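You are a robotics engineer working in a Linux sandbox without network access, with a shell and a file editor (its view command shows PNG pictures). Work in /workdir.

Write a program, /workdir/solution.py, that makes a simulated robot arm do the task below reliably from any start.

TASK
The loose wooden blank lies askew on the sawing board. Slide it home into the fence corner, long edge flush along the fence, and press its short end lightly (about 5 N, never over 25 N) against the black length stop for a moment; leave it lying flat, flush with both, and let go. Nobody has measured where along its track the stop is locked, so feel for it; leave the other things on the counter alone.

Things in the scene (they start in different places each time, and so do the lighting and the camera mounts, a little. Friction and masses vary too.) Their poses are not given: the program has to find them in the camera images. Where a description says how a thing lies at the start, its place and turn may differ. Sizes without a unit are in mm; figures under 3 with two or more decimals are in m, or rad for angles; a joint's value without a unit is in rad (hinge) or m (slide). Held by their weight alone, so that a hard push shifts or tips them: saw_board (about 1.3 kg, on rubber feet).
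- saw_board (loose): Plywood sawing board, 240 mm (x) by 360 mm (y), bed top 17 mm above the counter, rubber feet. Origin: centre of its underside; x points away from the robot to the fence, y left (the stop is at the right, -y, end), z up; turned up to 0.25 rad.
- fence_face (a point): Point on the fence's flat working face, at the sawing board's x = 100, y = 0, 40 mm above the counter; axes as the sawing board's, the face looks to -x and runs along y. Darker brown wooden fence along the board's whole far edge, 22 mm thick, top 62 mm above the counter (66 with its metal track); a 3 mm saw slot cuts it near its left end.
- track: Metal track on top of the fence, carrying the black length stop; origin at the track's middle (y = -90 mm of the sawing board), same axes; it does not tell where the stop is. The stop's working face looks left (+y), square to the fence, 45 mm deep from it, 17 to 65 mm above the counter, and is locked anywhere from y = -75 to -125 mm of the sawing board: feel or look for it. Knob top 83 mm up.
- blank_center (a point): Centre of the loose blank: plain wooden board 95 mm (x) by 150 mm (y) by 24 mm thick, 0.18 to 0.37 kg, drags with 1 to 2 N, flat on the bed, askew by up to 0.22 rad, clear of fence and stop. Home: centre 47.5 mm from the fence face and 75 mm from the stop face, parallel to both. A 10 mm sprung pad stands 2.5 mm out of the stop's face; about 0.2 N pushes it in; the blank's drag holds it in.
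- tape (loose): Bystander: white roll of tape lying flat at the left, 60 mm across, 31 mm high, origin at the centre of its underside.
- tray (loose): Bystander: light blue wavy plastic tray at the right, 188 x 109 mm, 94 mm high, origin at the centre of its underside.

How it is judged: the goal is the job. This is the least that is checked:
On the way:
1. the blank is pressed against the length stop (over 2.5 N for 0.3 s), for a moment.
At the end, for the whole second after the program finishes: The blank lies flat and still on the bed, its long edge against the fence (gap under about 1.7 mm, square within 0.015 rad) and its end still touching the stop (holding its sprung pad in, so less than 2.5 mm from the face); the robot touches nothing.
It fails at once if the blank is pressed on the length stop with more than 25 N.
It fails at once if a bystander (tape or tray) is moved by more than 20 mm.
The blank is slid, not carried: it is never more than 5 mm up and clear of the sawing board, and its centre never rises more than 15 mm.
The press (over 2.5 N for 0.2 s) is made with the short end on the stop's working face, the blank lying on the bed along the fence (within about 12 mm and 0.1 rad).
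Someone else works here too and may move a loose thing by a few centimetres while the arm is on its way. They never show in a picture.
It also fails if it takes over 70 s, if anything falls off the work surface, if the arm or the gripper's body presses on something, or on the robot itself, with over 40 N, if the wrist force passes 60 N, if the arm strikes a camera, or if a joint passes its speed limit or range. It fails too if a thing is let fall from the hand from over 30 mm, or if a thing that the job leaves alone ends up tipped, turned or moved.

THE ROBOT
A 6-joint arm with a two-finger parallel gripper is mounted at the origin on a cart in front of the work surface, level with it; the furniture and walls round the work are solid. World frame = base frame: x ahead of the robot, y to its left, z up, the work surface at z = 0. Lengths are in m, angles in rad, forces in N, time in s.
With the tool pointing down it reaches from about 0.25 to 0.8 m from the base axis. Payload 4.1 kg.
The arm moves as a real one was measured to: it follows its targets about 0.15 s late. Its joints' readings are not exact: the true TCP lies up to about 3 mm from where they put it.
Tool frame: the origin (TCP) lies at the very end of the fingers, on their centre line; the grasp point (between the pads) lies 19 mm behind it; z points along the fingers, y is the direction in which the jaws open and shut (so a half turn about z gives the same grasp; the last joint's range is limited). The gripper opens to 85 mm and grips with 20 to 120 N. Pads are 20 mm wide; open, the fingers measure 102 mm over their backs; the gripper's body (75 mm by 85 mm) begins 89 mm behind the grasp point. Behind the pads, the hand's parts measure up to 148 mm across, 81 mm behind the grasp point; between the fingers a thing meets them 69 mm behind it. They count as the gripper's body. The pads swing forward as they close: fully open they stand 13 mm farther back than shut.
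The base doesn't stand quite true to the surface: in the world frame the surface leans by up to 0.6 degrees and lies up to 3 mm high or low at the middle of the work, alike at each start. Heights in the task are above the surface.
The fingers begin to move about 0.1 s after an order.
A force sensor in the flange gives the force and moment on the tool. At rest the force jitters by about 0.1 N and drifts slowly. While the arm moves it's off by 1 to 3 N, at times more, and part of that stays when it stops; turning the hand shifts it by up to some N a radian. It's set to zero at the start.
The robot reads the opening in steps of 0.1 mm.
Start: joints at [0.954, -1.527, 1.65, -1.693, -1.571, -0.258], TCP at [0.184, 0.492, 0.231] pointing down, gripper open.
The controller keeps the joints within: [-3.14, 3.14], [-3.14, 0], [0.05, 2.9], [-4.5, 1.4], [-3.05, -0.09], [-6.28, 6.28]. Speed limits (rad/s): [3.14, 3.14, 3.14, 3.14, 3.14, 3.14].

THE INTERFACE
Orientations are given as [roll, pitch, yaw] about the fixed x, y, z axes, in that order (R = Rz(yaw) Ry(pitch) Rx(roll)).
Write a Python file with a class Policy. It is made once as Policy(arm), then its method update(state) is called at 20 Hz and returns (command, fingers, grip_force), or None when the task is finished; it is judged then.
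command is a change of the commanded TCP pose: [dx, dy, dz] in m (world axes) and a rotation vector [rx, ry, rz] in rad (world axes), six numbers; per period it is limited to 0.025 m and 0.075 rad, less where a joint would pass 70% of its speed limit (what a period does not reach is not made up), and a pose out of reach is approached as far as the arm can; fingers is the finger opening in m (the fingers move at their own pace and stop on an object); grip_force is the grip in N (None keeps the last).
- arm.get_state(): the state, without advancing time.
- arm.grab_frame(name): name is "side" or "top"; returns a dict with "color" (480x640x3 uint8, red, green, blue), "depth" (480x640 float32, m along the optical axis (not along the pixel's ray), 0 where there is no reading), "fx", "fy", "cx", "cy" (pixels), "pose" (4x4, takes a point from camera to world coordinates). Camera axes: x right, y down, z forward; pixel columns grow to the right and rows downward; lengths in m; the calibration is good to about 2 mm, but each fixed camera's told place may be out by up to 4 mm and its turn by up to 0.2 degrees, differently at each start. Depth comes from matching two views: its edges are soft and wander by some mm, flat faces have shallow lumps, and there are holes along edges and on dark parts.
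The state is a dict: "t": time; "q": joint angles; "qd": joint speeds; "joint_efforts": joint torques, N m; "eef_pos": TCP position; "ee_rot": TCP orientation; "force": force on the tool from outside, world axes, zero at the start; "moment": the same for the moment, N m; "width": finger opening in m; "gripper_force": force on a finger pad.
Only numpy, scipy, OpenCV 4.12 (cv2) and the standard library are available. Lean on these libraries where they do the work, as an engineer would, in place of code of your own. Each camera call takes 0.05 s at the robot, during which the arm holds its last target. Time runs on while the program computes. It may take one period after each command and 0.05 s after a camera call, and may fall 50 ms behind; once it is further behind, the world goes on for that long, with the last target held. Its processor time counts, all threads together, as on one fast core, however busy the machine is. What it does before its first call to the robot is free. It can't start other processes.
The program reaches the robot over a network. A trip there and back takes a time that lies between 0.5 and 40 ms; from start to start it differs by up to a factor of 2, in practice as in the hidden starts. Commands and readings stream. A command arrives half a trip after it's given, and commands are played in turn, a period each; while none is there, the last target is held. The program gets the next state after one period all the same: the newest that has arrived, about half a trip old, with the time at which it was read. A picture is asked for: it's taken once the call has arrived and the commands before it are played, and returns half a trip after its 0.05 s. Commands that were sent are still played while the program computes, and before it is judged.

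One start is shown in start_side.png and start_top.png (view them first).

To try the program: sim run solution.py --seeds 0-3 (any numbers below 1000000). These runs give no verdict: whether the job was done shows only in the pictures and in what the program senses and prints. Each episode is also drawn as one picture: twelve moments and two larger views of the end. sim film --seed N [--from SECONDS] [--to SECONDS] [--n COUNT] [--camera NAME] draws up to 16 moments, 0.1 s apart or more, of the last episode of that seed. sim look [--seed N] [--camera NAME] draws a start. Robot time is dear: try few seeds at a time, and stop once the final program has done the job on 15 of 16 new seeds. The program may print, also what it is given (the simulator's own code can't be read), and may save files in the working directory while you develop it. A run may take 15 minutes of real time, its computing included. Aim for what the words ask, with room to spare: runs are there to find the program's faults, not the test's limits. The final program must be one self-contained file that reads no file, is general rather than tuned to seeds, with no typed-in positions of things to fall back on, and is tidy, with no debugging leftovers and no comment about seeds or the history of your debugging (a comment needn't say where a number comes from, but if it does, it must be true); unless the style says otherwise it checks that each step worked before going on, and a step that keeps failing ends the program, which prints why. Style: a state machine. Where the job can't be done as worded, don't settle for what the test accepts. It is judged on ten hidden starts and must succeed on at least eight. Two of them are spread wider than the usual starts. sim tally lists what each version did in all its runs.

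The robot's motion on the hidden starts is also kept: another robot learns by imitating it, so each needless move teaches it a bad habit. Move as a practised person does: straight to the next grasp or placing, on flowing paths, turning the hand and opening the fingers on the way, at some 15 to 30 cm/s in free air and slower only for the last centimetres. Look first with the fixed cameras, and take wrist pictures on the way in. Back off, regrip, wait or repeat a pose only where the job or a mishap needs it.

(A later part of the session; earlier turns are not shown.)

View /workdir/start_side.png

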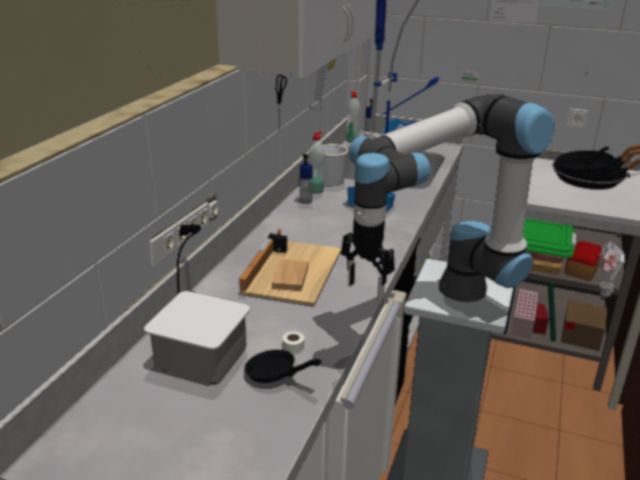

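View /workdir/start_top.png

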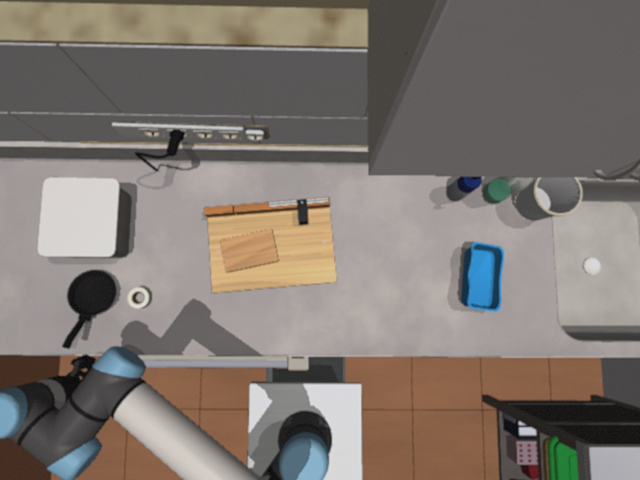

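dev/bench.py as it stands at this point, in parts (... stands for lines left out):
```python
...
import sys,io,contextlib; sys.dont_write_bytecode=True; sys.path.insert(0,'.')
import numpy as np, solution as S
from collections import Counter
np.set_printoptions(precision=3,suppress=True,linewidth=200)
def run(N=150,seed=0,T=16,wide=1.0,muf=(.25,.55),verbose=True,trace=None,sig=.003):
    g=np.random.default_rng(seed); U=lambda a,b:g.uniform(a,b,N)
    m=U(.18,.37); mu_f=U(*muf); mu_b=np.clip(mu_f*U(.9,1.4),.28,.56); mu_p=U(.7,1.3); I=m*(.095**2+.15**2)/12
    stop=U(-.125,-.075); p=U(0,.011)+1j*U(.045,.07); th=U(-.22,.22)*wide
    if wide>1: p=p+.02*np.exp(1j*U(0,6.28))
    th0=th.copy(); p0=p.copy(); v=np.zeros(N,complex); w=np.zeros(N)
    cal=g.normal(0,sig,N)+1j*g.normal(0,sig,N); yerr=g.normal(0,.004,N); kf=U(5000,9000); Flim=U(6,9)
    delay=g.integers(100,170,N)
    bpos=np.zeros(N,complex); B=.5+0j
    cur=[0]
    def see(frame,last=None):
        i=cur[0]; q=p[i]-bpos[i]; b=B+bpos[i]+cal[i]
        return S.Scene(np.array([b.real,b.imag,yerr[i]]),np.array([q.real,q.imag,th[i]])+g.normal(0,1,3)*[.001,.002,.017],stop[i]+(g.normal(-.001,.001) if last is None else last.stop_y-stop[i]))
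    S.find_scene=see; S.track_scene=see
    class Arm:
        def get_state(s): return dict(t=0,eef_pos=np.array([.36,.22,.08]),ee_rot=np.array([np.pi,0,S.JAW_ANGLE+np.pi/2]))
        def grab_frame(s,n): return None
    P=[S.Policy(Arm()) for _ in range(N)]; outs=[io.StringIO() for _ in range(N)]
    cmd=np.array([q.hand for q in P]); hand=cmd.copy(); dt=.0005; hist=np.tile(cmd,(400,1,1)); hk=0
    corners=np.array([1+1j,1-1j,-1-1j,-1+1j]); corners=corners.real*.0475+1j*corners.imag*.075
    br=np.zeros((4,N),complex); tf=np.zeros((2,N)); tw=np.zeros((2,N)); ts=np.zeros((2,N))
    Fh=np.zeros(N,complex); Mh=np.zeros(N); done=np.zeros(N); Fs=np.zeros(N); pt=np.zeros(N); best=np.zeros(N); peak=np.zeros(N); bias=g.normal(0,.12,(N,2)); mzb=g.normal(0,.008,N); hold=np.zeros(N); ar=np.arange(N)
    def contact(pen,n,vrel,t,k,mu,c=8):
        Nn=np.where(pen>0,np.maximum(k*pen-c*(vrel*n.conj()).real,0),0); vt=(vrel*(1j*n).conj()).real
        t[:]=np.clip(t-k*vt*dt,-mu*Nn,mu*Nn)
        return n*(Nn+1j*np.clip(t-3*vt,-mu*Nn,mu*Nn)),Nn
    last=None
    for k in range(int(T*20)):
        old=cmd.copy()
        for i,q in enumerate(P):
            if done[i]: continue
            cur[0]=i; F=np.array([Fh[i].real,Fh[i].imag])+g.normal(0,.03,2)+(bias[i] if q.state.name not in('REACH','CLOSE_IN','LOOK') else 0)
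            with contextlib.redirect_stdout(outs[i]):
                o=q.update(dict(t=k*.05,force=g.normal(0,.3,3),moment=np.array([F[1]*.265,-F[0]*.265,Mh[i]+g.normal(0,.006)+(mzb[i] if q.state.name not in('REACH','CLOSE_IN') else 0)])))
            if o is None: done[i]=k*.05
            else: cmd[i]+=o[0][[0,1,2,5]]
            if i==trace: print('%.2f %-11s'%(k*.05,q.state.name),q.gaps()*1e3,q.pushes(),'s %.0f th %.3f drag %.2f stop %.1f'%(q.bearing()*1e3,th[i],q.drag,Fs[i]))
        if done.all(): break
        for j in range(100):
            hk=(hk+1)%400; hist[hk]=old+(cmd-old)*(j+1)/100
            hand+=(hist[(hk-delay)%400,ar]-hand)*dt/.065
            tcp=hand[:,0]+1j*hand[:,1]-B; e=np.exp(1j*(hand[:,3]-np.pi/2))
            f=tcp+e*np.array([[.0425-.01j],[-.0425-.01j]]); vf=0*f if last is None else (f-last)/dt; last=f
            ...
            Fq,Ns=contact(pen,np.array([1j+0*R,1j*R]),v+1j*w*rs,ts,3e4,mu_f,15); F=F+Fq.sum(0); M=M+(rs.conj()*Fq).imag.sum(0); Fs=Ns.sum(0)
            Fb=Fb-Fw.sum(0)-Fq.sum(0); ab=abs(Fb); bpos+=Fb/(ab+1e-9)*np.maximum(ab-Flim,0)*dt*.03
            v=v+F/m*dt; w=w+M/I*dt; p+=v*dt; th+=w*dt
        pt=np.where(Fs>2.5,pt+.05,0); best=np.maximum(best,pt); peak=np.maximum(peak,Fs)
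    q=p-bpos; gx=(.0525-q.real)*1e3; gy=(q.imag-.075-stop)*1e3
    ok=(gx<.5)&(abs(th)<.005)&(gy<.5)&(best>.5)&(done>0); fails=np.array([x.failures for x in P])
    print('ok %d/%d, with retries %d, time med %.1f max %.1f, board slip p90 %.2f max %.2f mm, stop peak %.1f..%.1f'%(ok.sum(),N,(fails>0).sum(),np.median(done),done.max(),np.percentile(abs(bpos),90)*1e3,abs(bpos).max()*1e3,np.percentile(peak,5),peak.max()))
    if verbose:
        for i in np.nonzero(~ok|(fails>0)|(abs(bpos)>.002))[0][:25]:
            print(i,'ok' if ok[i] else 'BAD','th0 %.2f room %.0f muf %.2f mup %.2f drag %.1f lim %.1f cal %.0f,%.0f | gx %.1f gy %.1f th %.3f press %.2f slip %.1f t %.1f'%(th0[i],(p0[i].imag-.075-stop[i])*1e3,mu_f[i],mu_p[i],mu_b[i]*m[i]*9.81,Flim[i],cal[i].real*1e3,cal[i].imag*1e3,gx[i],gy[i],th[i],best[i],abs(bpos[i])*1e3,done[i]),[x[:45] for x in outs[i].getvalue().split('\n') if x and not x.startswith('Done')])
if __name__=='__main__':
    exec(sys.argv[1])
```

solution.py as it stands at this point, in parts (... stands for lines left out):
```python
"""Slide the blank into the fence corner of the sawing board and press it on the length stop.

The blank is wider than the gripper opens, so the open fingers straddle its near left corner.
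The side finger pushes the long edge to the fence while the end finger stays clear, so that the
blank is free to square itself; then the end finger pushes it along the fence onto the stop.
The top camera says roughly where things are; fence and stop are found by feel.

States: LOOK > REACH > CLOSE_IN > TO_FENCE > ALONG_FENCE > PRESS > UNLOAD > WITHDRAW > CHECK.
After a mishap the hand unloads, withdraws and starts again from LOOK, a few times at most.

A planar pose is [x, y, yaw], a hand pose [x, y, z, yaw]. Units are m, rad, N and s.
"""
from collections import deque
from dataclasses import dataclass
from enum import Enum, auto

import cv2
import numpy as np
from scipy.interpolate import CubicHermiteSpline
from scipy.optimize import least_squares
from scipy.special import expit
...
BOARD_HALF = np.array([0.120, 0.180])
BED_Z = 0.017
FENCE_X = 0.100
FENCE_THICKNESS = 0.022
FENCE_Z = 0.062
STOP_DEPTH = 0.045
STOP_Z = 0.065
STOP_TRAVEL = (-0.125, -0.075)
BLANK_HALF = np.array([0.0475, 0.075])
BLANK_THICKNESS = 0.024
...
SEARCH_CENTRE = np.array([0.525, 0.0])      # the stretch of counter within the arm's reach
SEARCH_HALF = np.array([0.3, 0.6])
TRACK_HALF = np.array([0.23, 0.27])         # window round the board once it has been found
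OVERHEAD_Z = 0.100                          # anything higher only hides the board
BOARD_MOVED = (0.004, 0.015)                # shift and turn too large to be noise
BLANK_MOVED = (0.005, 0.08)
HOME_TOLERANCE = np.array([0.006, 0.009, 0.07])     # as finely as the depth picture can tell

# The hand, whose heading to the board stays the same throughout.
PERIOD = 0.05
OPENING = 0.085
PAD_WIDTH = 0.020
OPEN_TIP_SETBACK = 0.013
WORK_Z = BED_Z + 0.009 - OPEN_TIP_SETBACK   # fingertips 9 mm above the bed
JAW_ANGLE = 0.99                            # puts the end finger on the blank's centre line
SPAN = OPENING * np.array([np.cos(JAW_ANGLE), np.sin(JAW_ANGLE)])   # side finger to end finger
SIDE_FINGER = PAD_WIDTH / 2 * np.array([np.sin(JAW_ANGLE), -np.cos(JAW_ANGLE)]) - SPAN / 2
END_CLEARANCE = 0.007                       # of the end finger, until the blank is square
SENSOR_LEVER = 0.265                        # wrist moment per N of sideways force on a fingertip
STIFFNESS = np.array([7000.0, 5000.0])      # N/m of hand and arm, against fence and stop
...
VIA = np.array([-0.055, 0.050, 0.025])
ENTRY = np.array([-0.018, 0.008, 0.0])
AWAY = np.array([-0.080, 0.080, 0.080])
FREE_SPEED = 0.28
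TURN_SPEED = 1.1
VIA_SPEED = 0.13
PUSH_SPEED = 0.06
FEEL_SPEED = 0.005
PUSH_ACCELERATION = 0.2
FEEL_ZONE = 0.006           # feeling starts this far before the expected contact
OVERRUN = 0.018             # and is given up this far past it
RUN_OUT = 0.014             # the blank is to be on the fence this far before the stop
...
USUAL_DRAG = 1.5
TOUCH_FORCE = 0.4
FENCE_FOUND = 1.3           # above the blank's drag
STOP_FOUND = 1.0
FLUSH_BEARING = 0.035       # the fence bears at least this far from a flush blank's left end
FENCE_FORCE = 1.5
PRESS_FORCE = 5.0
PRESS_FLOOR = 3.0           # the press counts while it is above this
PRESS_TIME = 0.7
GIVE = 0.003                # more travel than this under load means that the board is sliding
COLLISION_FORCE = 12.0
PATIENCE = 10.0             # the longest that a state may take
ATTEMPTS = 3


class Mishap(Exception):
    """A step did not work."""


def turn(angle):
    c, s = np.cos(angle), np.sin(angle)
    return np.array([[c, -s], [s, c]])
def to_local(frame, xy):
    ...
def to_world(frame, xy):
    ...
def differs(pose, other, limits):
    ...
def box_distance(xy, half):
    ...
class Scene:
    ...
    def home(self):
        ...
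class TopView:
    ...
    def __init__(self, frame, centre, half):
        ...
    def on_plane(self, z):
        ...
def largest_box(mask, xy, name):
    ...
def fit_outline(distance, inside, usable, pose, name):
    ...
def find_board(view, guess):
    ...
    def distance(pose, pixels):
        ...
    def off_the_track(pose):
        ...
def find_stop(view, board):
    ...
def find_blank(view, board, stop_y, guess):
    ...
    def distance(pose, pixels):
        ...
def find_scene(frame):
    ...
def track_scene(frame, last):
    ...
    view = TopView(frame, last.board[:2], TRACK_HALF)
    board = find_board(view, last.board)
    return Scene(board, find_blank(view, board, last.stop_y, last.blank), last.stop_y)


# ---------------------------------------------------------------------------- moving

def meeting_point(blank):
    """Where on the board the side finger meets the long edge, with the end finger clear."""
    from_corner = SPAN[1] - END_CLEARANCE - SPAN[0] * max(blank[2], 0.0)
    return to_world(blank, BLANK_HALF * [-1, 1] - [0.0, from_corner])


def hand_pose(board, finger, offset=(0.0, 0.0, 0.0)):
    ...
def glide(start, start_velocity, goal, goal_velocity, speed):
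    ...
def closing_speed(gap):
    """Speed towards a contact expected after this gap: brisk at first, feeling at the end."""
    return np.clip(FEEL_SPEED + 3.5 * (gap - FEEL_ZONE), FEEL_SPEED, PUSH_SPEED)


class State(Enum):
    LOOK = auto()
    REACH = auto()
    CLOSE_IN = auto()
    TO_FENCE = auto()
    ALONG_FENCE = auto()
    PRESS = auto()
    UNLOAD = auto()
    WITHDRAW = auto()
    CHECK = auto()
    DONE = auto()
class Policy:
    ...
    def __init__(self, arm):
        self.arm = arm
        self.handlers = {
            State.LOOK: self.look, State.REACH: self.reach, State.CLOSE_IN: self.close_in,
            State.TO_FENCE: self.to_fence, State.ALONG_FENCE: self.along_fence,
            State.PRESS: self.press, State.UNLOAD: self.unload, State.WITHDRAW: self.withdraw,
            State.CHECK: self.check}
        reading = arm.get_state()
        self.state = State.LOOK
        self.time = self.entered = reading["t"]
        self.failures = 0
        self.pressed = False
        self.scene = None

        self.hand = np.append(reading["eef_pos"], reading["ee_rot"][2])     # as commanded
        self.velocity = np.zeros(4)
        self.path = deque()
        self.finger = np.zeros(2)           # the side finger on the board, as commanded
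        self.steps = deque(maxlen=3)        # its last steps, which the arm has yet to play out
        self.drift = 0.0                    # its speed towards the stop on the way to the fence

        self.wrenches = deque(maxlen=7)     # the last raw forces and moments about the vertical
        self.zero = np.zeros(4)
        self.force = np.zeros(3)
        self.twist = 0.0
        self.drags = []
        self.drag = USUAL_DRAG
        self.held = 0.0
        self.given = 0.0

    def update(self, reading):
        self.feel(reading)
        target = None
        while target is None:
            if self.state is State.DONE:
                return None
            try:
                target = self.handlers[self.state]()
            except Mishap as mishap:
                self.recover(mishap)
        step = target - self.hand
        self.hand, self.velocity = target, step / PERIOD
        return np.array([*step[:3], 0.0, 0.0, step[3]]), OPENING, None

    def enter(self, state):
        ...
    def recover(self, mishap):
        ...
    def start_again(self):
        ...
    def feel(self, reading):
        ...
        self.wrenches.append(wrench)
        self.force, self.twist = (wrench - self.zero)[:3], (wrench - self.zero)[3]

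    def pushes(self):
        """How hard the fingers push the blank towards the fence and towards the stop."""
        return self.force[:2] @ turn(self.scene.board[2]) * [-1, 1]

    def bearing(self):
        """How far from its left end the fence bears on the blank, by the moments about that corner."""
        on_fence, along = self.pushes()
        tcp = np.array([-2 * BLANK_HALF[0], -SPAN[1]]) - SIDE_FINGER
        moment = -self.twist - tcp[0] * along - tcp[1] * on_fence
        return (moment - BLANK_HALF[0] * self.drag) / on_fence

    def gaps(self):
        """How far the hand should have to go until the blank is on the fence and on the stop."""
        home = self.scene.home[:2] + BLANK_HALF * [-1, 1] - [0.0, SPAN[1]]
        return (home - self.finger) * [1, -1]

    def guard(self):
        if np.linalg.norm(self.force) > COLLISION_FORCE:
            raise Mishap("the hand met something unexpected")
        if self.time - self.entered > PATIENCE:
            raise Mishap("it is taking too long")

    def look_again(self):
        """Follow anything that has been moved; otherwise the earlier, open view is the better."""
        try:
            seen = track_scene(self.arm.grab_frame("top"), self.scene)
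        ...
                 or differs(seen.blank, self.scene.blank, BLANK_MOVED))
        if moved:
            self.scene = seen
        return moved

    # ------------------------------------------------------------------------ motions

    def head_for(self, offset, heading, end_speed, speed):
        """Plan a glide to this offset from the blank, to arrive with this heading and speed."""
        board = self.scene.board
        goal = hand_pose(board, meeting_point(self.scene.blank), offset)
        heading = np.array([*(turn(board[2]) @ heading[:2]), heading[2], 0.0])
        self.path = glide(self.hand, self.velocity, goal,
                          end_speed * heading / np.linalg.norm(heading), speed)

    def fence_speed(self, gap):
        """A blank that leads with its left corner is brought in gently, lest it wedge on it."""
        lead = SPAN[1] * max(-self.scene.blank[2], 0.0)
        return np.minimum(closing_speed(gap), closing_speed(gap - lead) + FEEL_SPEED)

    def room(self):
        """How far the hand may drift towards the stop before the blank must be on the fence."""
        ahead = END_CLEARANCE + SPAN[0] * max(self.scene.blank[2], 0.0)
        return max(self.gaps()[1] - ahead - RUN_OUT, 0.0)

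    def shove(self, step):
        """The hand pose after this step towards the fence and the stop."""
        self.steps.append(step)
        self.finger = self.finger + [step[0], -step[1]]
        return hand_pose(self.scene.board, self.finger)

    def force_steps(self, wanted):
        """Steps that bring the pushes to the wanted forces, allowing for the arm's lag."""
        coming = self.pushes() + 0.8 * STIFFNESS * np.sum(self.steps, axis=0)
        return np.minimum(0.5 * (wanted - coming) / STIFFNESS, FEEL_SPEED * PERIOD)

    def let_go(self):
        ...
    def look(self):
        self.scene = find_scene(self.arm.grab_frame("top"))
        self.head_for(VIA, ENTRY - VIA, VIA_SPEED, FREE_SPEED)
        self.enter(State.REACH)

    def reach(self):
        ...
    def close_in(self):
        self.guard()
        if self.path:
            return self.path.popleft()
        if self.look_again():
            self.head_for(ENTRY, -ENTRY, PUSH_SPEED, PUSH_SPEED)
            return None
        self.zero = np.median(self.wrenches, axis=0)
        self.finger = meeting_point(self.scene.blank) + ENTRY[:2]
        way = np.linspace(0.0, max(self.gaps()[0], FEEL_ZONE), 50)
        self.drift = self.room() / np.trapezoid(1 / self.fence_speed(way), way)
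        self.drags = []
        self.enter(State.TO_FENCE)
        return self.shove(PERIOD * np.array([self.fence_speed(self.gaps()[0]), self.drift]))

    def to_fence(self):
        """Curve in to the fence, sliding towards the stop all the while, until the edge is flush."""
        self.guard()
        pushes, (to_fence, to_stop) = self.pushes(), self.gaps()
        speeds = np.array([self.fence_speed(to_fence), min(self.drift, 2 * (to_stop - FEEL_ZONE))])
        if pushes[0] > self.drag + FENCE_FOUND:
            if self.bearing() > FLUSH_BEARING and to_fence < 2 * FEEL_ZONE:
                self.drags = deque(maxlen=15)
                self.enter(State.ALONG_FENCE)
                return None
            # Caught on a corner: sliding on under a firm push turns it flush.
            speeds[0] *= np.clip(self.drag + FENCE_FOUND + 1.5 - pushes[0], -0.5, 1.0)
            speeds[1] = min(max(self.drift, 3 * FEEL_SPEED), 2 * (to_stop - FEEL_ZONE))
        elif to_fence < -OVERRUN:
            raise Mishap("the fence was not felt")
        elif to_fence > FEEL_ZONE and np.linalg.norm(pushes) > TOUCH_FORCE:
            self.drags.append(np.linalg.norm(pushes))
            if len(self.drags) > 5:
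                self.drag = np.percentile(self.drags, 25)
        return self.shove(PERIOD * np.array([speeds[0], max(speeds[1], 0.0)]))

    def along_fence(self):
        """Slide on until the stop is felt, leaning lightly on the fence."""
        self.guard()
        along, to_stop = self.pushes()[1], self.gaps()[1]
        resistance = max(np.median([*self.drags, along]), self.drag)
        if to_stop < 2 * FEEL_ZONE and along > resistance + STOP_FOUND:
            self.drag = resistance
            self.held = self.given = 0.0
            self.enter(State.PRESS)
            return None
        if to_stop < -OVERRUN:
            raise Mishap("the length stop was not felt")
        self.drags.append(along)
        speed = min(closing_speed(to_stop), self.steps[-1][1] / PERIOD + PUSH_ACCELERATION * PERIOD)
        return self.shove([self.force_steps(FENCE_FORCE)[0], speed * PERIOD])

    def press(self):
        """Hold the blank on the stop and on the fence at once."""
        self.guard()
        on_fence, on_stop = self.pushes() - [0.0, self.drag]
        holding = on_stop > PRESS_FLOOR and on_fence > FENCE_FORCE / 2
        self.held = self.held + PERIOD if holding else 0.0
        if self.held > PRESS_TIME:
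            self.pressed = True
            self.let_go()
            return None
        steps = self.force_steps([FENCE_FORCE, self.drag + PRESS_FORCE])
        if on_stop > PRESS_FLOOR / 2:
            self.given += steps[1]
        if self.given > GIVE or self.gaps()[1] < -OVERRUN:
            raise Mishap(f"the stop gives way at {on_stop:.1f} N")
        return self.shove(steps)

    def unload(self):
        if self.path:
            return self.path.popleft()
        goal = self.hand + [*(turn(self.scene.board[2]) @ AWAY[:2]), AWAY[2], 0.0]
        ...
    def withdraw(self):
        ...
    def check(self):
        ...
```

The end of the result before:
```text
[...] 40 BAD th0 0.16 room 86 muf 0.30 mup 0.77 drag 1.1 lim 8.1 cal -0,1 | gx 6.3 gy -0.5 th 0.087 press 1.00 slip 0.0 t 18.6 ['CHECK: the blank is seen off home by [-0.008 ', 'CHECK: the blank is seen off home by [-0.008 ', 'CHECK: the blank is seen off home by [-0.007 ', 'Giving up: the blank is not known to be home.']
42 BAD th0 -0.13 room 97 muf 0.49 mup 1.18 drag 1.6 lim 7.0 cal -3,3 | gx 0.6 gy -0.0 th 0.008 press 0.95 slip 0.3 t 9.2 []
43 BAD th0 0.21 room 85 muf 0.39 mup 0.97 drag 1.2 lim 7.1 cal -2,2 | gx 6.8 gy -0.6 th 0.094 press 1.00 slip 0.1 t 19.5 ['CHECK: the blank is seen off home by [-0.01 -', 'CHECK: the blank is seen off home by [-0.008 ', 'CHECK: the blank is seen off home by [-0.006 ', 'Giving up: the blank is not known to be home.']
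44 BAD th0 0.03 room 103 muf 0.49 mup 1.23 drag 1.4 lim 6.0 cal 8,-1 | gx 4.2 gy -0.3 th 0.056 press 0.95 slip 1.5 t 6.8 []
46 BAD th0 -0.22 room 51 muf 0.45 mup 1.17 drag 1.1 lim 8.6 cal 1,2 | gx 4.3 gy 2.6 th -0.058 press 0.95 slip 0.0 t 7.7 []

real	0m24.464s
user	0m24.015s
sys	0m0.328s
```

```bash
cd /workdir; for i in 7 24 13; do (OMP_NUM_THREADS=1 python3 dev/bench.py "run(200,T=7,trace=$i,verbose=False)" | awk '$1>1.6 && NR%2==0' > /tmp/t$i.txt) & done; wait; for i in 7 24 13; do head -42 /tmp/t$i.txt; echo; done
```

```text
1.65 TO_FENCE    [29.805 84.942] [1.227 0.597] s 44 th 0.139 drag 1.50 stop 0.0
1.75 TO_FENCE    [23.805 82.06 ] [0.972 0.494] s 36 th 0.156 drag 1.50 stop 0.0
1.85 TO_FENCE    [17.964 79.178] [1.1   0.577] s 59 th 0.174 drag 1.14 stop 0.0
1.95 TO_FENCE    [13.687 76.296] [1.038 0.524] s 60 th 0.192 drag 1.15 stop 0.0
2.05 TO_FENCE    [10.775 73.414] [0.974 0.566] s 70 th 0.213 drag 1.13 stop 0.0
2.15 ALONG_FENCE [13.187 69.032] [1.336 0.964] s 95 th 0.169 drag 1.13 stop 0.0
2.25 ALONG_FENCE [12.687 63.091] [0.025 0.23 ] s -1560 th 0.144 drag 1.13 stop 0.0
2.35 ALONG_FENCE [12.77  57.091] [0.084 1.442] s 318 th 0.144 drag 1.13 stop 0.0
2.45 ALONG_FENCE [12.616 51.091] [0.097 1.023] s -7 th 0.143 drag 1.13 stop 0.0
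2.55 ALONG_FENCE [12.527 45.091] [0.068 1.257] s 269 th 0.143 drag 1.13 stop 0.0
2.65 ALONG_FENCE [12.452 39.091] [0.063 1.298] s 310 th 0.142 drag 1.13 stop 0.0
2.75 ALONG_FENCE [12.339 33.091] [0.092 1.348] s 310 th 0.142 drag 1.13 stop 0.0
2.85 ALONG_FENCE [12.262 27.091] [0.076 1.374] s 155 th 0.141 drag 1.13 stop 0.0
2.95 ALONG_FENCE [12.162 21.091] [0.091 1.35 ] s 245 th 0.141 drag 1.13 stop 0.0
3.05 ALONG_FENCE [12.069 15.815] [0.032 1.353] s 527 th 0.140 drag 1.13 stop 0.0
3.15 ALONG_FENCE [11.978 12.224] [0.089 1.246] s 173 th 0.140 drag 1.13 stop 0.0
3.25 ALONG_FENCE [11.888  9.78 ] [0.096 1.287] s 60 th 0.139 drag 1.13 stop 0.0
3.35 ALONG_FENCE [11.795  8.117] [0.097 1.233] s 98 th 0.139 drag 1.13 stop 0.0
3.45 ALONG_FENCE [11.704  6.984] [0.09  1.322] s 218 th 0.138 drag 1.13 stop 0.0
3.55 ALONG_FENCE [11.616  6.214] [0.134 1.337] s 166 th 0.138 drag 1.13 stop 0.0
3.65 ALONG_FENCE [11.521  5.676] [0.064 1.322] s 438 th 0.137 drag 1.13 stop 0.0
3.75 ALONG_FENCE [11.441  5.176] [0.18 1.29] s 98 th 0.137 drag 1.13 stop 0.0
3.85 ALONG_FENCE [11.354  4.676] [0.222 1.309] s 5 th 0.136 drag 1.13 stop 0.0
3.95 ALONG_FENCE [11.263  4.176] [0.152 1.321] s 13 th 0.135 drag 1.13 stop 0.0
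4.05 ALONG_FENCE [11.176  3.676] [0.148 1.345] s 165 th 0.135 drag 1.13 stop 0.0
4.15 ALONG_FENCE [11.09   3.176] [0.17  1.317] s 52 th 0.134 drag 1.13 stop 0.0
4.25 ALONG_FENCE [11.006  2.676] [0.197 1.343] s 103 th 0.134 drag 1.13 stop 0.0
4.35 ALONG_FENCE [10.916  2.176] [0.16  1.325] s 92 th 0.133 drag 1.13 stop 0.0
4.45 ALONG_FENCE [10.829  1.676] [0.157 1.332] s 151 th 0.132 drag 1.13 stop 0.0
4.55 PRESS       [10.766  1.408] [0.456 3.154] s 192 th 0.132 drag 1.34 stop 1.8
4.65 PRESS       [10.725  1.461] [0.751 5.682] s 280 th 0.132 drag 1.34 stop 4.3
4.75 PRESS       [10.687  1.472] [0.933 6.688] s 281 th 0.132 drag 1.34 stop 5.3
4.85 PRESS       [10.661  1.519] [1.047 6.699] s 249 th 0.132 drag 1.34 stop 5.5
4.95 PRESS       [10.642  1.538] [1.152 6.645] s 224 th 0.131 drag 1.34 stop 5.5
5.05 PRESS       [10.622  1.543] [1.206 6.441] s 208 th 0.131 drag 1.34 stop 5.4
5.15 PRESS       [10.611  1.549] [1.292 6.397] s 194 th 0.131 drag 1.34 stop 5.4
5.25 PRESS       [10.597  1.538] [1.297 6.293] s 186 th 0.131 drag 1.34 stop 5.4
5.35 UNLOAD      [10.597  1.538] [1.28  6.269] s 184 th 0.131 drag 1.34 stop 5.4
5.45 UNLOAD      [10.597  1.538] [1.265 6.048] s 188 th 0.131 drag 1.34 stop 5.3
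5.55 UNLOAD      [10.597  1.538] [0.806 3.758] s 137 th 0.131 drag 1.34 stop 3.9
5.65 WITHDRAW    [10.597  1.538] [0.024 0.19 ] s -2476 th 0.131 drag 1.34 stop 1.0
5.75 WITHDRAW    [10.597  1.538] [0.008 0.19 ] s -7833 th 0.131 drag 1.34 stop 1.0

1.65 TO_FENCE    [26.52  82.896] [1.789 0.359] s 46 th -0.043 drag 1.50 stop 0.0
1.75 TO_FENCE    [20.827 80.182] [1.641 0.3  ] s 51 th -0.025 drag 1.18 stop 0.0
1.85 TO_FENCE    [16.773 77.468] [1.632 0.316] s 47 th -0.007 drag 1.50 stop 0.0
1.95 TO_FENCE    [14.014 74.754] [1.546 0.432] s 41 th 0.013 drag 1.61 stop 0.0
2.05 TO_FENCE    [12.136 72.04 ] [1.435 0.589] s 53 th 0.034 drag 1.58 stop 0.0
2.15 TO_FENCE    [10.858 69.326] [1.136 1.113] s 52 th 0.039 drag 1.59 stop 0.0
2.25 TO_FENCE    [ 9.858 66.612] [0.901 1.244] s 44 th 0.039 drag 1.55 stop 0.0
2.35 TO_FENCE    [ 8.858 63.898] [0.749 1.326] s 45 th 0.039 drag 1.54 stop 0.0
2.45 TO_FENCE    [ 7.858 61.184] [0.629 1.389] s 38 th 0.039 drag 1.52 stop 0.0
2.55 TO_FENCE    [ 6.87 58.47] [0.636 1.373] s 73 th 0.039 drag 1.52 stop 0.0
2.65 TO_FENCE    [ 6.136 55.757] [0.676 1.354] s 58 th 0.039 drag 1.51 stop 0.0
2.75 TO_FENCE    [ 5.612 53.043] [0.584 1.384] s 25 th 0.039 drag 1.51 stop 0.0
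2.85 TO_FENCE    [ 5.112 50.329] [0.427 1.395] s 51 th 0.039 drag 1.51 stop 0.0
2.95 TO_FENCE    [ 4.612 47.615] [0.433 1.486] s 48 th 0.039 drag 1.51 stop 0.0
3.05 TO_FENCE    [ 4.112 44.901] [0.394 1.458] s 53 th 0.039 drag 1.51 stop 0.0
3.15 TO_FENCE    [ 3.612 42.187] [0.384 1.418] s 50 th 0.039 drag 1.51 stop 0.0
3.25 TO_FENCE    [ 3.112 39.473] [0.386 1.46 ] s 35 th 0.039 drag 1.51 stop 0.0
3.35 TO_FENCE    [ 2.612 36.759] [0.559 1.605] s 65 th 0.039 drag 1.51 stop 0.0
3.45 TO_FENCE    [ 2.112 34.045] [1.651 2.242] s 123 th 0.036 drag 1.51 stop 0.0
3.55 ALONG_FENCE [ 2.257 30.831] [2.82  2.787] s 131 th 0.032 drag 1.51 stop 0.0
3.65 ALONG_FENCE [ 2.439 25.617] [3.397 3.221] s 140 th 0.030 drag 1.51 stop 0.0
3.75 ALONG_FENCE [ 2.394 19.617] [2.887 2.964] s 147 th 0.031 drag 1.51 stop 0.0
3.85 ALONG_FENCE [ 2.583 14.812] [2.947 2.926] s 140 th 0.031 drag 1.51 stop 0.0
3.95 ALONG_FENCE [ 2.592 11.541] [2.732 2.777] s 139 th 0.032 drag 1.51 stop 0.0
4.05 ALONG_FENCE [2.689 9.315] [2.52  2.722] s 144 th 0.032 drag 1.51 stop 0.0
4.15 ALONG_FENCE [2.728 7.8  ] [2.376 2.603] s 142 th 0.032 drag 1.51 stop 0.0
4.25 ALONG_FENCE [2.781 6.769] [2.25  2.597] s 140 th 0.033 drag 1.51 stop 0.0
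4.35 ALONG_FENCE [2.819 6.067] [2.117 2.545] s 142 th 0.033 drag 1.51 stop 0.0
4.45 ALONG_FENCE [2.856 5.555] [2.067 2.52 ] s 142 th 0.034 drag 1.51 stop 0.0
4.55 PRESS       [2.904 5.55 ] [2.118 5.824] s 202 th 0.034 drag 2.68 stop 3.3
4.65 PRESS       [2.935 5.521] [2.076 7.177] s 226 th 0.034 drag 2.68 stop 4.8
4.75 PRESS       [2.947 5.452] [1.752 7.195] s 263 th 0.035 drag 2.68 stop 4.9
4.85 PRESS       [2.952 5.441] [1.637 7.239] s 266 th 0.035 drag 2.68 stop 5.1
4.95 PRESS       [2.971 5.384] [1.715 7.25 ] s 255 th 0.035 drag 2.68 stop 5.1
5.05 PRESS       [2.969 5.361] [1.586 7.294] s 275 th 0.035 drag 2.68 stop 5.2
5.15 PRESS       [2.982 5.321] [1.64  7.303] s 264 th 0.035 drag 2.68 stop 5.2
5.25 UNLOAD      [2.982 5.321] [1.574 7.259] s 278 th 0.035 drag 2.68 stop 5.3
5.35 UNLOAD      [2.982 5.321] [1.27  6.327] s 286 th 0.035 drag 2.68 stop 4.9
5.45 UNLOAD      [2.982 5.321] [-0.177  0.996] s 352 th 0.035 drag 2.68 stop 1.7
5.55 WITHDRAW    [2.982 5.321] [ 0.132 -0.137] s -1028 th 0.035 drag 2.68 stop 0.8
5.65 WITHDRAW    [2.982 5.321] [ 0.082 -0.196] s -1569 th 0.035 drag 2.68 stop 0.8
5.75 WITHDRAW    [2.982 5.321] [-0.002 -0.196] s 62396 th 0.035 drag 2.68 stop 0.8

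1.65 TO_FENCE    [ 32.472 102.525] [0.912 0.388] s 53 th 0.251 drag 1.50 stop 0.0
1.75 TO_FENCE    [26.472 99.103] [0.938 0.245] s 54 th 0.272 drag 0.93 stop 0.0
1.85 TO_FENCE    [20.472 95.681] [0.913 0.257] s 59 th 0.294 drag 0.92 stop 0.0
1.95 TO_FENCE    [23.363 92.259] [7.112 3.886] s 118 th 0.254 drag 0.92 stop 0.0
2.05 TO_FENCE    [17.599 88.837] [1.317 0.795] s 107 th 0.203 drag 0.93 stop 0.0
2.15 TO_FENCE    [16.26  85.415] [5.975 3.797] s 127 th 0.202 drag 0.93 stop 0.0
2.25 TO_FENCE    [13.027 81.993] [3.037 1.971] s 124 th 0.141 drag 0.94 stop 0.0
2.35 TO_FENCE    [11.125 78.571] [1.662 1.107] s 114 th 0.113 drag 0.95 stop 0.0
2.45 ALONG_FENCE [11.3   74.649] [2.936 2.279] s 132 th 0.089 drag 0.95 stop 0.0
2.55 ALONG_FENCE [11.598 68.938] [1.076 0.933] s 118 th 0.062 drag 0.95 stop 0.0
2.65 ALONG_FENCE [11.22  62.938] [-0.023 -0.063] s 2109 th 0.061 drag 0.95 stop 0.0
2.75 ALONG_FENCE [11.349 56.938] [0.021 1.322] s 674 th 0.061 drag 0.95 stop 0.0
2.85 ALONG_FENCE [11.124 50.938] [-0.005  0.814] s 820 th 0.060 drag 0.95 stop 0.0
2.95 ALONG_FENCE [11.098 44.938] [-0.009  0.936] s 49 th 0.060 drag 0.95 stop 0.0
3.05 ALONG_FENCE [10.965 38.938] [-0.064  0.968] s -19 th 0.059 drag 0.95 stop 0.0
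3.15 ALONG_FENCE [10.879 32.938] [-0.033  0.963] s -111 th 0.058 drag 0.95 stop 0.0
3.25 ALONG_FENCE [10.779 26.938] [-0.04   0.914] s 330 th 0.057 drag 0.95 stop 0.0
3.35 ALONG_FENCE [10.676 20.938] [-0.03   0.978] s -67 th 0.057 drag 0.95 stop 0.0
3.45 ALONG_FENCE [10.584 15.711] [-0.015  0.941] s -98 th 0.056 drag 0.95 stop 0.0
3.55 ALONG_FENCE [10.48  12.153] [-0.022  0.943] s 298 th 0.055 drag 0.95 stop 0.0
3.65 ALONG_FENCE [10.383  9.732] [-0.036  0.932] s -211 th 0.054 drag 0.95 stop 0.0
3.75 ALONG_FENCE [10.286  8.084] [0.018 0.959] s 208 th 0.054 drag 0.95 stop 0.0
3.85 ALONG_FENCE [10.182  6.962] [-0.061  0.911] s -36 th 0.053 drag 0.95 stop 0.0
3.95 ALONG_FENCE [10.089  6.198] [-0.011  0.943] s -682 th 0.052 drag 0.95 stop 0.0
4.05 ALONG_FENCE [9.994 5.664] [0.032 0.908] s -74 th 0.052 drag 0.95 stop 0.0
4.15 ALONG_FENCE [9.896 5.164] [0.028 0.902] s 120 th 0.051 drag 0.95 stop 0.0
4.25 ALONG_FENCE [9.816 4.664] [0.223 0.919] s 99 th 0.050 drag 0.95 stop 0.0
4.35 ALONG_FENCE [9.753 4.164] [0.466 1.119] s 107 th 0.050 drag 0.95 stop 0.0
4.45 ALONG_FENCE [9.694 3.664] [0.577 1.165] s 146 th 0.049 drag 0.95 stop 0.0
4.55 ALONG_FENCE [9.65  3.164] [0.751 1.284] s 136 th 0.049 drag 0.95 stop 0.0
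4.65 ALONG_FENCE [9.614 2.664] [0.902 1.355] s 155 th 0.048 drag 0.95 stop 0.0
4.75 ALONG_FENCE [9.583 2.164] [0.996 1.434] s 155 th 0.048 drag 0.95 stop 0.0
4.85 ALONG_FENCE [9.556 1.664] [1.046 1.419] s 149 th 0.048 drag 0.95 stop 0.0
4.95 ALONG_FENCE [9.538 1.164] [1.171 1.486] s 150 th 0.048 drag 0.95 stop 0.0
5.05 ALONG_FENCE [9.52  0.664] [1.234 1.489] s 149 th 0.047 drag 0.95 stop 0.0
5.15 ALONG_FENCE [9.508 0.164] [1.272 1.475] s 147 th 0.047 drag 0.95 stop 0.0
5.25 ALONG_FENCE [ 9.494 -0.336] [1.312 1.513] s 140 th 0.047 drag 0.95 stop 0.0
5.35 PRESS       [ 9.512 -0.302] [1.579 4.909] s 217 th 0.047 drag 1.48 stop 3.3
5.45 PRESS       [ 9.519 -0.221] [1.638 6.998] s 280 th 0.047 drag 1.48 stop 5.4
5.55 PRESS       [ 9.521 -0.201] [1.516 6.906] s 280 th 0.047 drag 1.48 stop 5.4
5.65 PRESS       [ 9.51  -0.195] [1.368 6.548] s 300 th 0.047 drag 1.48 stop 5.3
5.75 PRESS       [ 9.504 -0.226] [1.404 6.287] s 276 th 0.047 drag 1.48 stop 5.1
```

```bash
cd /workdir; python3 - <<'E'
src=open('solution.py').read()
def between(a,b,new):
    global src
    i=src.index(a); j=src.index(b,i) if b else len(src); src=src[:i]+new+src[j:]
between('The blank is wider','A planar pose','''The blank is wider than the gripper opens, so it is pushed. Both open fingers push its long edge
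flat to the fence; a single finger could wedge it there on a corner. Then the left finger swings
round the corner and pushes the short end onto the stop, while the right one keeps the blank on
the fence. The top camera says roughly where things are; fence and stop are found by feel.

States: LOOK > REACH > CLOSE_IN > TO_FENCE > ROUND_CORNER > SEAT > ALONG_FENCE > PRESS > UNLOAD
> WITHDRAW > CHECK. After a mishap the hand unloads, withdraws and starts again from LOOK.

''')
between('# The hand, whose','class Mishap','''# The hand. The jaw angle is that of the line from right finger to left to the board's x axis.
PERIOD = 0.05
OPENING = 0.085
PAD_WIDTH = 0.020
OPEN_TIP_SETBACK = 0.013
WORK_Z = BED_Z + 0.009 - OPEN_TIP_SETBACK   # fingertips 9 mm above the bed
EDGE_JAW = np.pi / 2                        # both fingers on the long edge
CORNER_JAW = 0.86                           # the left one on the short end, in line with the stop
EDGE_HOLD = 0.110                           # right finger from the blank's left end, at EDGE_JAW
CORNER_HOLD = OPENING * np.sin(CORNER_JAW)  # and at CORNER_JAW
END_CLEARANCE = 0.012                       # by which the left finger passes the corner
SENSOR_LEVER = 0.265                        # wrist moment per N of sideways force on a fingertip
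STIFFNESS = np.array([7000.0, 5000.0])      # N/m of hand and arm, against fence and stop

# Moving. The offsets are in the board's axes, from where the hand meets or leaves the blank.
VIA = np.array([-0.045, 0.060, 0.030])
ENTRY = np.array([-0.018, 0.0, 0.0])
AWAY = np.array([-0.080, 0.080, 0.080])
FREE_SPEED = 0.28
TURN_SPEED = 1.1
VIA_SPEED = 0.15
PUSH_SPEED = 0.06
FEEL_SPEED = 0.005
PUSH_ACCELERATION = 0.25
FEEL_ZONE = 0.006           # feeling starts this far before the expected contact
OVERRUN = 0.018             # and is given up this far past it

# Forces.
USUAL_DRAG = 1.5
TOUCH_FORCE = 0.4
STOP_FOUND = 1.0            # above the sliding resistance
FENCE_FORCE = 1.5
PRESS_FORCE = 5.0
PRESS_FLOOR = 3.0           # the press counts while it is above this
PRESS_TIME = 0.7
FLUSH_BEARING = (0.025, 0.145)      # a blank on one corner bears at 0 or at its full length
GIVE = 0.003                # more travel than this under load means that the board is sliding
COLLISION_FORCE = 12.0
PATIENCE = 10.0             # the longest that a state may take
ATTEMPTS = 3


''')
between('def meeting_point','def glide','''def finger_offset(jaw):
    """From the TCP to the leading edge of the right finger's pad, in the board's axes."""
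    return turn(jaw) @ [-OPENING / 2, -PAD_WIDTH / 2]


def hand_pose(board, finger, jaw, lift=0.0):
    """The hand pose that puts the right finger at a point on the board."""
    xy = to_world(board, finger - finger_offset(jaw))
    return np.array([*xy, WORK_Z + lift, board[2] + jaw - np.pi / 2])


def meeting_point(blank):
    """Where the right finger is on the board when either finger first meets the long edge."""
    right = BLANK_HALF * [-1, 1] - [0.0, EDGE_HOLD]
    apart = np.array([0.0, OPENING])
    return min(to_world(blank, right), to_world(blank, right + apart) - apart, key=lambda p: p[0])


def swing(board, start, edge_x):
    """Hand poses that take the left finger round the corner, the right one just off the edge."""
    corner_y = start[1] + EDGE_HOLD
    knots = {0.0: (start[0], start[1], EDGE_JAW),
             0.5: (edge_x - 0.007, corner_y - OPENING + END_CLEARANCE, EDGE_JAW - 0.10),
             1.2: (edge_x - 0.002, corner_y - CORNER_HOLD + END_CLEARANCE, CORNER_JAW)}
    rates = [(-0.025, 0.0, 0.0), (0.0, 0.07, -0.7), (FEEL_SPEED, 0.0, 0.0)]
    curve = CubicHermiteSpline(list(knots), list(knots.values()), rates)
    points = curve(np.arange(PERIOD, max(knots) + PERIOD / 2, PERIOD))
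    return deque(hand_pose(board, point[:2], point[2]) for point in points)


''')
src=src.replace("    TO_FENCE = auto()\n","    TO_FENCE = auto()\n    ROUND_CORNER = auto()\n    SEAT = auto()\n")
between('            State.TO_FENCE: self.to_fence','        reading = arm','''            State.TO_FENCE: self.to_fence, State.ROUND_CORNER: self.round_corner,
            State.SEAT: self.seat, State.ALONG_FENCE: self.along_fence, State.PRESS: self.press,
            State.UNLOAD: self.unload, State.WITHDRAW: self.withdraw, State.CHECK: self.check}
''')
between('        self.finger = np.zeros(2)','    def update','''        self.jaw = EDGE_JAW
        self.steps = deque(maxlen=3)        # the last pushes, which the arm has yet to play out

        self.wrenches = deque(maxlen=5)     # the last raw forces and moments about the vertical
        self.zero = np.zeros(4)
        self.force = np.zeros(3)
        self.twist = 0.0
        self.drags = []
        self.drag = USUAL_DRAG              # of the blank on the bed
        self.sliding = deque(maxlen=15)     # the last forces and bearings along the fence
        self.resistance = 0.0               # drag and fence friction together
        self.held = 0.0
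        self.given = 0.0

''')
between('    def bearing','    def guard','''    def bearing(self):
        """How far from its left end the fence bears on the sliding blank, by balance of moments."""
        on_fence, along = self.pushes()
        tcp = np.array([-2 * BLANK_HALF[0], -CORNER_HOLD]) - finger_offset(CORNER_JAW)
        moment = -self.twist - tcp[0] * along - tcp[1] * on_fence
        return (moment - BLANK_HALF[0] * self.drag) / max(on_fence, TOUCH_FORCE)

    def finger(self):
        """The right finger on the board, as commanded."""
        return to_local(self.scene.board, self.hand[:2]) + finger_offset(self.jaw)

    def gaps(self):
        """How far the hand should have to go until the blank is on the fence and on the stop."""
        home = self.scene.home[:2] + BLANK_HALF * [-1, 1] - [0.0, CORNER_HOLD]
        return (home - self.finger()) * [1, -1]

''')
between('    def head_for','    def force_steps','''    def head_for(self, offset, heading, end_speed, speed):
        """Plan a glide to this offset from the blank, to arrive with this heading and speed."""
        board = self.scene.board
        goal = hand_pose(board, meeting_point(self.scene.blank) + offset[:2], EDGE_JAW, offset[2])
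        heading = np.array([*(turn(board[2]) @ heading[:2]), heading[2], 0.0])
        self.path = glide(self.hand, self.velocity, goal,
                          end_speed * heading / np.linalg.norm(heading), speed)

    def shove(self, to_fence, to_stop):
        """The hand pose after these steps towards the fence and the stop."""
        self.steps.append((to_fence, to_stop))
        return hand_pose(self.scene.board, self.finger() + [to_fence, -to_stop], self.jaw)

''')
src=src.replace("self.head_for(VIA, ENTRY - VIA, VIA_SPEED, FREE_SPEED)","self.jaw = EDGE_JAW\n        self.head_for(VIA, VIA * [-0.3, -1, -0.9], VIA_SPEED, FREE_SPEED)")
between('        self.zero = np.median(self.wrenches','    def press(self)','''        self.zero = np.median(self.wrenches, axis=0)
        self.drags = []
        self.enter(State.TO_FENCE)
        return self.shove(closing_speed(self.gaps()[0]) * PERIOD, 0.0)

    def to_fence(self):
        """Push until it takes more force than turning the blank on a corner would."""
        self.guard()
        push, gap = self.pushes()[0], self.gaps()[0]
        if push > 2.2 * self.drag + 0.8:
            lag = np.sum(self.steps, axis=0)[0]
            if lag > 4 * FEEL_SPEED * PERIOD:
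                return self.shove(0.0, 0.0)     # at speed, it may be just the knock of a corner
            if gap > OVERRUN:
                raise Mishap("the blank is stuck short of the fence")
            edge_x = self.finger()[0] - lag - push / STIFFNESS[0]
            self.path = swing(self.scene.board, self.finger(), edge_x)
            self.enter(State.ROUND_CORNER)
            return None
        if gap < -OVERRUN:
            raise Mishap("the fence was not felt")
        if gap > FEEL_ZONE and push > TOUCH_FORCE:
            self.drags.append(push)
            if len(self.drags) > 7:
                self.drag = np.median(self.drags)
        return self.shove(closing_speed(gap) * PERIOD, 0.0)

    def round_corner(self):
        self.guard()
        if self.path:
            return self.path.popleft()
        self.jaw = CORNER_JAW
        self.zero = np.median(self.wrenches, axis=0)
        self.enter(State.SEAT)
        return self.shove(FEEL_SPEED * PERIOD, 0.0)

    def seat(self):
        """Set the right finger on the long edge before the left one begins to push."""
        self.guard()
        if self.pushes()[0] > FENCE_FORCE / 2:
            self.sliding.clear()
            self.enter(State.ALONG_FENCE)
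            return None
        if self.gaps()[0] < -OVERRUN:
            raise Mishap("the blank was not felt at the fence")
        return self.shove(0.7 * FEEL_SPEED * PERIOD, FEEL_SPEED * PERIOD)

    def along_fence(self):
        """Slide until the stop is felt, leaning lightly on the fence."""
        self.guard()
        along, gap = self.pushes()[1], self.gaps()[1]
        self.sliding.append((along, self.bearing()))
        resistance, bearing = np.median(self.sliding, axis=0)
        self.resistance = max(resistance, self.drag)
        if gap < 2 * FEEL_ZONE and along > self.resistance + STOP_FOUND:
            if not FLUSH_BEARING[0] < bearing < FLUSH_BEARING[1]:
                raise Mishap("the blank meets the fence with one corner only")
            self.held = self.given = 0.0
            self.enter(State.PRESS)
            return None
        if gap < -OVERRUN:
            raise Mishap("the length stop was not felt")
        speed = min(closing_speed(gap), self.steps[-1][1] / PERIOD + PUSH_ACCELERATION * PERIOD)
        return self.shove(self.force_steps(FENCE_FORCE)[0], speed * PERIOD)

''')
src=src.replace("self.pushes() - [0.0, self.drag]","self.pushes() - [0.0, self.resistance]").replace("self.drag + PRESS_FORCE","self.resistance + PRESS_FORCE").replace("return self.shove(steps)","return self.shove(*steps)")
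open('solution.py','w').write(src)

b=open('dev/bench.py').read()
b=b.replace("ee_rot=np.array([np.pi,0,S.JAW_ANGLE+np.pi/2])","ee_rot=np.array([np.pi,0,0.])").replace("hand[:,3]-np.pi/2","hand[:,3]+np.pi/2")
b=b.replace("np.array([[.0425-.01j],[-.0425-.01j]])","np.array([[.0425-.01j],[-.0425-.01j],[.051-.01j],[-.051-.01j]])").replace("tf=np.zeros((2,N))","tf=np.zeros((4,N))").replace("kf=U(5000,9000)","kf=U(4500,8000)")
b=b.replace("if o is None: done[i]=k*.05","if q.state.name=='PRESS' and bear[i]==0: bear[i]=np.median(q.sliding,axis=0)[1]\n            if o is None: done[i]=k*.05").replace("    last=None\n","    last=None; bear=np.zeros(N)\n").replace("    if verbose:","    print('bearing',np.percentile(bear[bear!=0],[0,2,10,50,90,98,100]))\n    if verbose:")
open('dev/bench.py','w').write(b)
E
cat > dev/swing.py <<'E'
import sys; sys.dont_write_bytecode=True; sys.path.insert(0,'.')
from solution import *
np.set_printoptions(precision=1,suppress=True)
P=np.array(swing(np.zeros(3),np.array([0.001,-EDGE_HOLD]),0.0)); last=None
for p in P:
    R=turn(p[3]+np.pi/2); l=p[:2]+R@[.0425,-.01]; lo=p[:2]+R@[.051,-.01]; r=p[:2]+R@[-.0425,-.01]
    print('tcp',p[:2]*1e3,'left',l*1e3,lo*1e3,'right',r*1e3,'' if last is None else 'v %.0f w %.2f'%(np.linalg.norm((p-last)[:2])*2e4,(p-last)[3]*20)); last=p
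E
python3 dev/swing.py; time OMP_NUM_THREADS=1 python3 dev/bench.py "run(200,T=25)"
```

```text
tcp [-10.3 -66.8] left [ -0.3 -24.3] [ -0.3 -15.8] right [  -0.2 -109.3] 
tcp [-11.5 -64.8] left [ -1.5 -22.3] [ -1.5 -13.8] right [  -1.4 -107.3] v 47 w 0.01
tcp [-12.6 -61.7] left [ -2.6 -19.2] [ -2.6 -10.7] right [  -2.6 -104.2] v 65 w -0.01
tcp [-13.5 -57.8] left [ -3.5 -15.3] [-3.5 -6.8] right [  -3.6 -100.3] v 80 w -0.04
tcp [-14.3 -53.3] left [ -4.  -10.9] [-4.  -2.4] right [ -4.6 -95.9] v 91 w -0.09
tcp [-14.8 -48.4] left [-4.2 -6.1] [-4.   2.4] right [ -5.4 -91.1] v 98 w -0.16
tcp [-14.9 -43.4] left [-3.8 -1.2] [-3.5  7.3] right [ -6.1 -86.1] v 101 w -0.25
tcp [-14.7 -38.4] left [-2.8  3.6] [-2.4 12.1] right [ -6.6 -81.3] v 99 w -0.36
tcp [-13.9 -33.8] left [-1.   7.9] [-0.5 16.4] right [ -6.9 -76.9] v 94 w -0.48
tcp [-12.7 -29.7] left [ 1.5 11.6] [ 2.3 20. ] right [ -7. -73.] v 85 w -0.62
tcp [-11.  -26.2] left [ 4.8 14.5] [ 6.  22.9] right [ -6.9 -69.7] v 78 w -0.78
tcp [ -8.8 -23.1] left [ 8.9 16.8] [10.4 25.2] right [ -6.8 -66.7] v 76 w -0.92
tcp [ -6.3 -20.4] left [13.4 18.5] [15.4 26.8] right [ -6.5 -64.1] v 73 w -1.03
tcp [ -3.5 -18.2] left [18.3 19.6] [20.7 27.8] right [ -6.2 -61.8] v 71 w -1.11
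tcp [ -0.6 -16.4] left [23.3 20.1] [26.3 28.1] right [ -5.8 -59.8] v 68 w -1.16
tcp [  2.3 -15.1] left [28.4 19.9] [31.8 27.7] right [ -5.4 -58. ] v 65 w -1.17
tcp [  5.3 -14.1] left [33.3 19.3] [37.1 26.9] right [ -4.9 -56.6] v 61 w -1.15
tcp [  8.1 -13.5] left [37.9 18.3] [42.1 25.7] right [ -4.5 -55.4] v 57 w -1.10
tcp [ 10.7 -13.3] left [42.1 17. ] [46.7 24.2] right [ -4.  -54.4] v 52 w -1.02
tcp [ 13.  -13.2] left [45.8 15.6] [50.7 22.6] right [ -3.5 -53.6] v 46 w -0.91
tcp [ 15.  -13.3] left [48.8 14.3] [54. 21.] right [ -3.1 -53.1] v 40 w -0.76
tcp [ 16.5 -13.5] left [51.2 13.1] [56.5 19.7] right [ -2.6 -52.7] v 31 w -0.58
tcp [ 17.6 -13.6] left [52.7 12.3] [58.2 18.8] right [ -2.3 -52.5] v 22 w -0.37
tcp [ 18.2 -13.7] left [53.5 12. ] [59.  18.4] right [ -2.  -52.4] v 11 w -0.13
ok 187/200, with retries 32, time med 11.2 max 24.5, board slip p90 0.95 max 76.67 mm, stop peak 4.3..6.9
bearing [0.044 0.064 0.084 0.115 0.137 0.143 0.144]
1 BAD th0 -0.10 room 73 muf 0.31 mup 1.13 drag 1.0 lim 6.1 cal 1,-2 | gx 0.1 gy -0.1 th 0.001 press 0.40 slip 1.3 t 0.0 ['ALONG_FENCE: the blank meets the fence with o', 'ALONG_FENCE: the blank meets the fence with o']
3 ok th0 0.00 room 69 muf 0.31 mup 1.09 drag 0.5 lim 7.3 cal 3,3 | gx 0.1 gy -0.0 th 0.001 press 1.00 slip 0.1 t 19.6 ['ALONG_FENCE: the blank meets the fence with o']
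5 ok th0 -0.10 room 108 muf 0.43 mup 1.05 drag 1.9 lim 8.1 cal -4,-4 | gx 0.0 gy 0.0 th 0.000 press 0.90 slip 0.5 t 20.2 ['ALONG_FENCE: the blank meets the fence with o']
23 ok th0 0.10 room 61 muf 0.27 mup 1.10 drag 0.8 lim 8.8 cal -5,-0 | gx 0.0 gy -0.0 th 0.000 press 0.95 slip 0.0 t 21.6 ['ALONG_FENCE: the blank meets the fence with o']
28 BAD th0 0.19 room 58 muf 0.45 mup 1.25 drag 1.3 lim 6.9 cal -1,-2 | gx -0.0 gy -0.0 th 0.000 press 0.20 slip 0.6 t 0.0 ['ALONG_FENCE: the blank meets the fence with o', 'ALONG_FENCE: the blank meets the fence with o']
38 ok th0 0.11 room 92 muf 0.40 mup 0.83 drag 1.4 lim 8.8 cal -4,-8 | gx 0.0 gy -0.0 th 0.000 press 1.15 slip 0.4 t 19.0 ['ALONG_FENCE: the blank meets the fence with o']
41 ok th0 -0.21 room 78 muf 0.54 mup 0.85 drag 1.3 lim 8.6 cal 7,-6 | gx -0.0 gy -0.0 th 0.000 press 0.90 slip 1.2 t 15.2 ['ALONG_FENCE: the blank meets the fence with o']
44 ok th0 0.03 room 103 muf 0.49 mup 1.23 drag 1.4 lim 6.0 cal 8,-1 | gx 0.2 gy -0.0 th 0.001 press 0.85 slip 2.4 t 17.3 ['ALONG_FENCE: the blank meets the fence with o']
52 ok th0 -0.08 room 76 muf 0.55 mup 1.19 drag 1.9 lim 8.4 cal 3,2 | gx 0.0 gy 0.0 th 0.000 press 0.90 slip 0.4 t 19.7 ['ALONG_FENCE: the blank meets the fence with o']
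53 ok th0 -0.20 room 82 muf 0.48 mup 0.80 drag 1.0 lim 7.8 cal -3,-4 | gx -0.0 gy -0.0 th 0.000 press 0.90 slip 0.5 t 19.8 ['ALONG_FENCE: the blank meets the fence with o']
55 BAD th0 -0.03 room 95 muf 0.38 mup 1.23 drag 0.9 lim 6.4 cal -5,2 | gx -0.0 gy 0.0 th 0.000 press 0.20 slip 0.4 t 0.0 ['ALONG_FENCE: the blank meets the fence with o', 'ALONG_FENCE: the blank meets the fence with o']
70 BAD th0 -0.09 room 71 muf 0.47 mup 1.28 drag 1.4 lim 8.3 cal 6,-2 | gx 0.0 gy -0.0 th 0.001 press 0.20 slip 0.5 t 23.2 ['ALONG_FENCE: the blank meets the fence with o', 'ALONG_FENCE: the blank meets the fence with o', 'ALONG_FENCE: the blank meets the fence with o', 'Giving up: the blank is not known to be home.']
72 BAD th0 -0.14 room 102 muf 0.29 mup 1.27 drag 0.9 lim 6.3 cal -6,-1 | gx -0.0 gy -0.0 th 0.000 press 0.20 slip 0.4 t 0.0 ['ALONG_FENCE: the blank meets the fence with o', 'ALONG_FENCE: the blank meets the fence with o']
88 BAD th0 0.02 room 93 muf 0.42 mup 1.23 drag 1.0 lim 7.6 cal 2,1 | gx -0.0 gy -0.0 th 0.000 press 0.20 slip 0.4 t 0.0 ['ALONG_FENCE: the blank meets the fence with o', 'ALONG_FENCE: the blank meets the fence with o']
106 BAD th0 0.13 room 79 muf 0.41 mup 1.26 drag 1.1 lim 6.2 cal 1,-0 | gx -0.0 gy -0.0 th 0.000 press 0.20 slip 0.7 t 0.0 ['ALONG_FENCE: the blank meets the fence with o', 'ALONG_FENCE: the blank meets the fence with o']
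117 BAD th0 0.02 room 81 muf 0.33 mup 1.27 drag 0.8 lim 6.1 cal 1,-1 | gx 0.1 gy -0.1 th 0.001 press 0.40 slip 1.2 t 0.0 ['ALONG_FENCE: the blank meets the fence with o', 'ALONG_FENCE: the blank meets the fence with o']
118 BAD th0 -0.01 room 71 muf 0.31 mup 1.18 drag 1.2 lim 7.6 cal 1,3 | gx -0.0 gy -0.0 th 0.000 press 0.20 slip 0.5 t 0.0 ['ALONG_FENCE: the blank meets the fence with o', 'ALONG_FENCE: the blank meets the fence with o']
122 ok th0 -0.18 room 73 muf 0.52 mup 0.86 drag 1.8 lim 7.4 cal 5,-2 | gx 0.0 gy 0.0 th 0.000 press 0.85 slip 0.2 t 17.8 ['ALONG_FENCE: the blank meets the fence with o']
125 BAD th0 0.20 room 92 muf 0.35 mup 1.16 drag 1.0 lim 6.2 cal -1,-4 | gx -0.0 gy -0.0 th 0.000 press 0.20 slip 0.7 t 24.5 ['ALONG_FENCE: the blank meets the fence with o', 'ALONG_FENCE: the blank meets the fence with o', 'ALONG_FENCE: the blank meets the fence with o', 'Giving up: the blank is not known to be home.']
145 BAD th0 -0.15 room 81 muf 0.27 mup 1.29 drag 1.0 lim 8.4 cal -5,3 | gx 0.1 gy 0.3 th -0.002 press 0.30 slip 0.7 t 0.0 ['ALONG_FENCE: the blank meets the fence with o', 'ALONG_FENCE: the blank meets the fence with o']
146 ok th0 0.01 room 87 muf 0.32 mup 1.19 drag 0.6 lim 6.4 cal -0,-6 | gx 0.1 gy -0.0 th 0.001 press 0.95 slip 76.7 t 21.9 ['SEAT: the blank was not felt at the fence (fa']
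148 BAD th0 -0.17 room 78 muf 0.37 mup 1.21 drag 1.1 lim 7.4 cal 0,-5 | gx 0.0 gy -0.0 th 0.000 press 0.95 slip 0.6 t 0.0 ['ALONG_FENCE: the blank meets the fence with o', 'ALONG_FENCE: the blank meets the fence with o']
151 ok th0 0.07 room 90 muf 0.30 mup 1.16 drag 0.8 lim 7.2 cal 2,-4 | gx -0.0 gy -0.0 th 0.000 press 0.90 slip 0.0 t 16.7 ['ALONG_FENCE: the blank meets the fence with o']
159 ok th0 0.10 room 78 muf 0.32 mup 1.21 drag 0.7 lim 8.1 cal -9,-1 | gx 0.0 gy -0.0 th 0.001 press 0.95 slip 0.0 t 23.2 ['ALONG_FENCE: the blank meets the fence with o']
162 BAD th0 -0.21 room 61 muf 0.39 mup 1.30 drag 1.0 lim 7.3 cal -3,-0 | gx 0.1 gy 0.2 th -0.002 press 0.30 slip 0.6 t 0.0 ['ALONG_FENCE: the blank meets the fence with o', 'ALONG_FENCE: the blank meets the fence with o']

real	0m29.821s
user	0m29.729s
sys	0m0.088s
```

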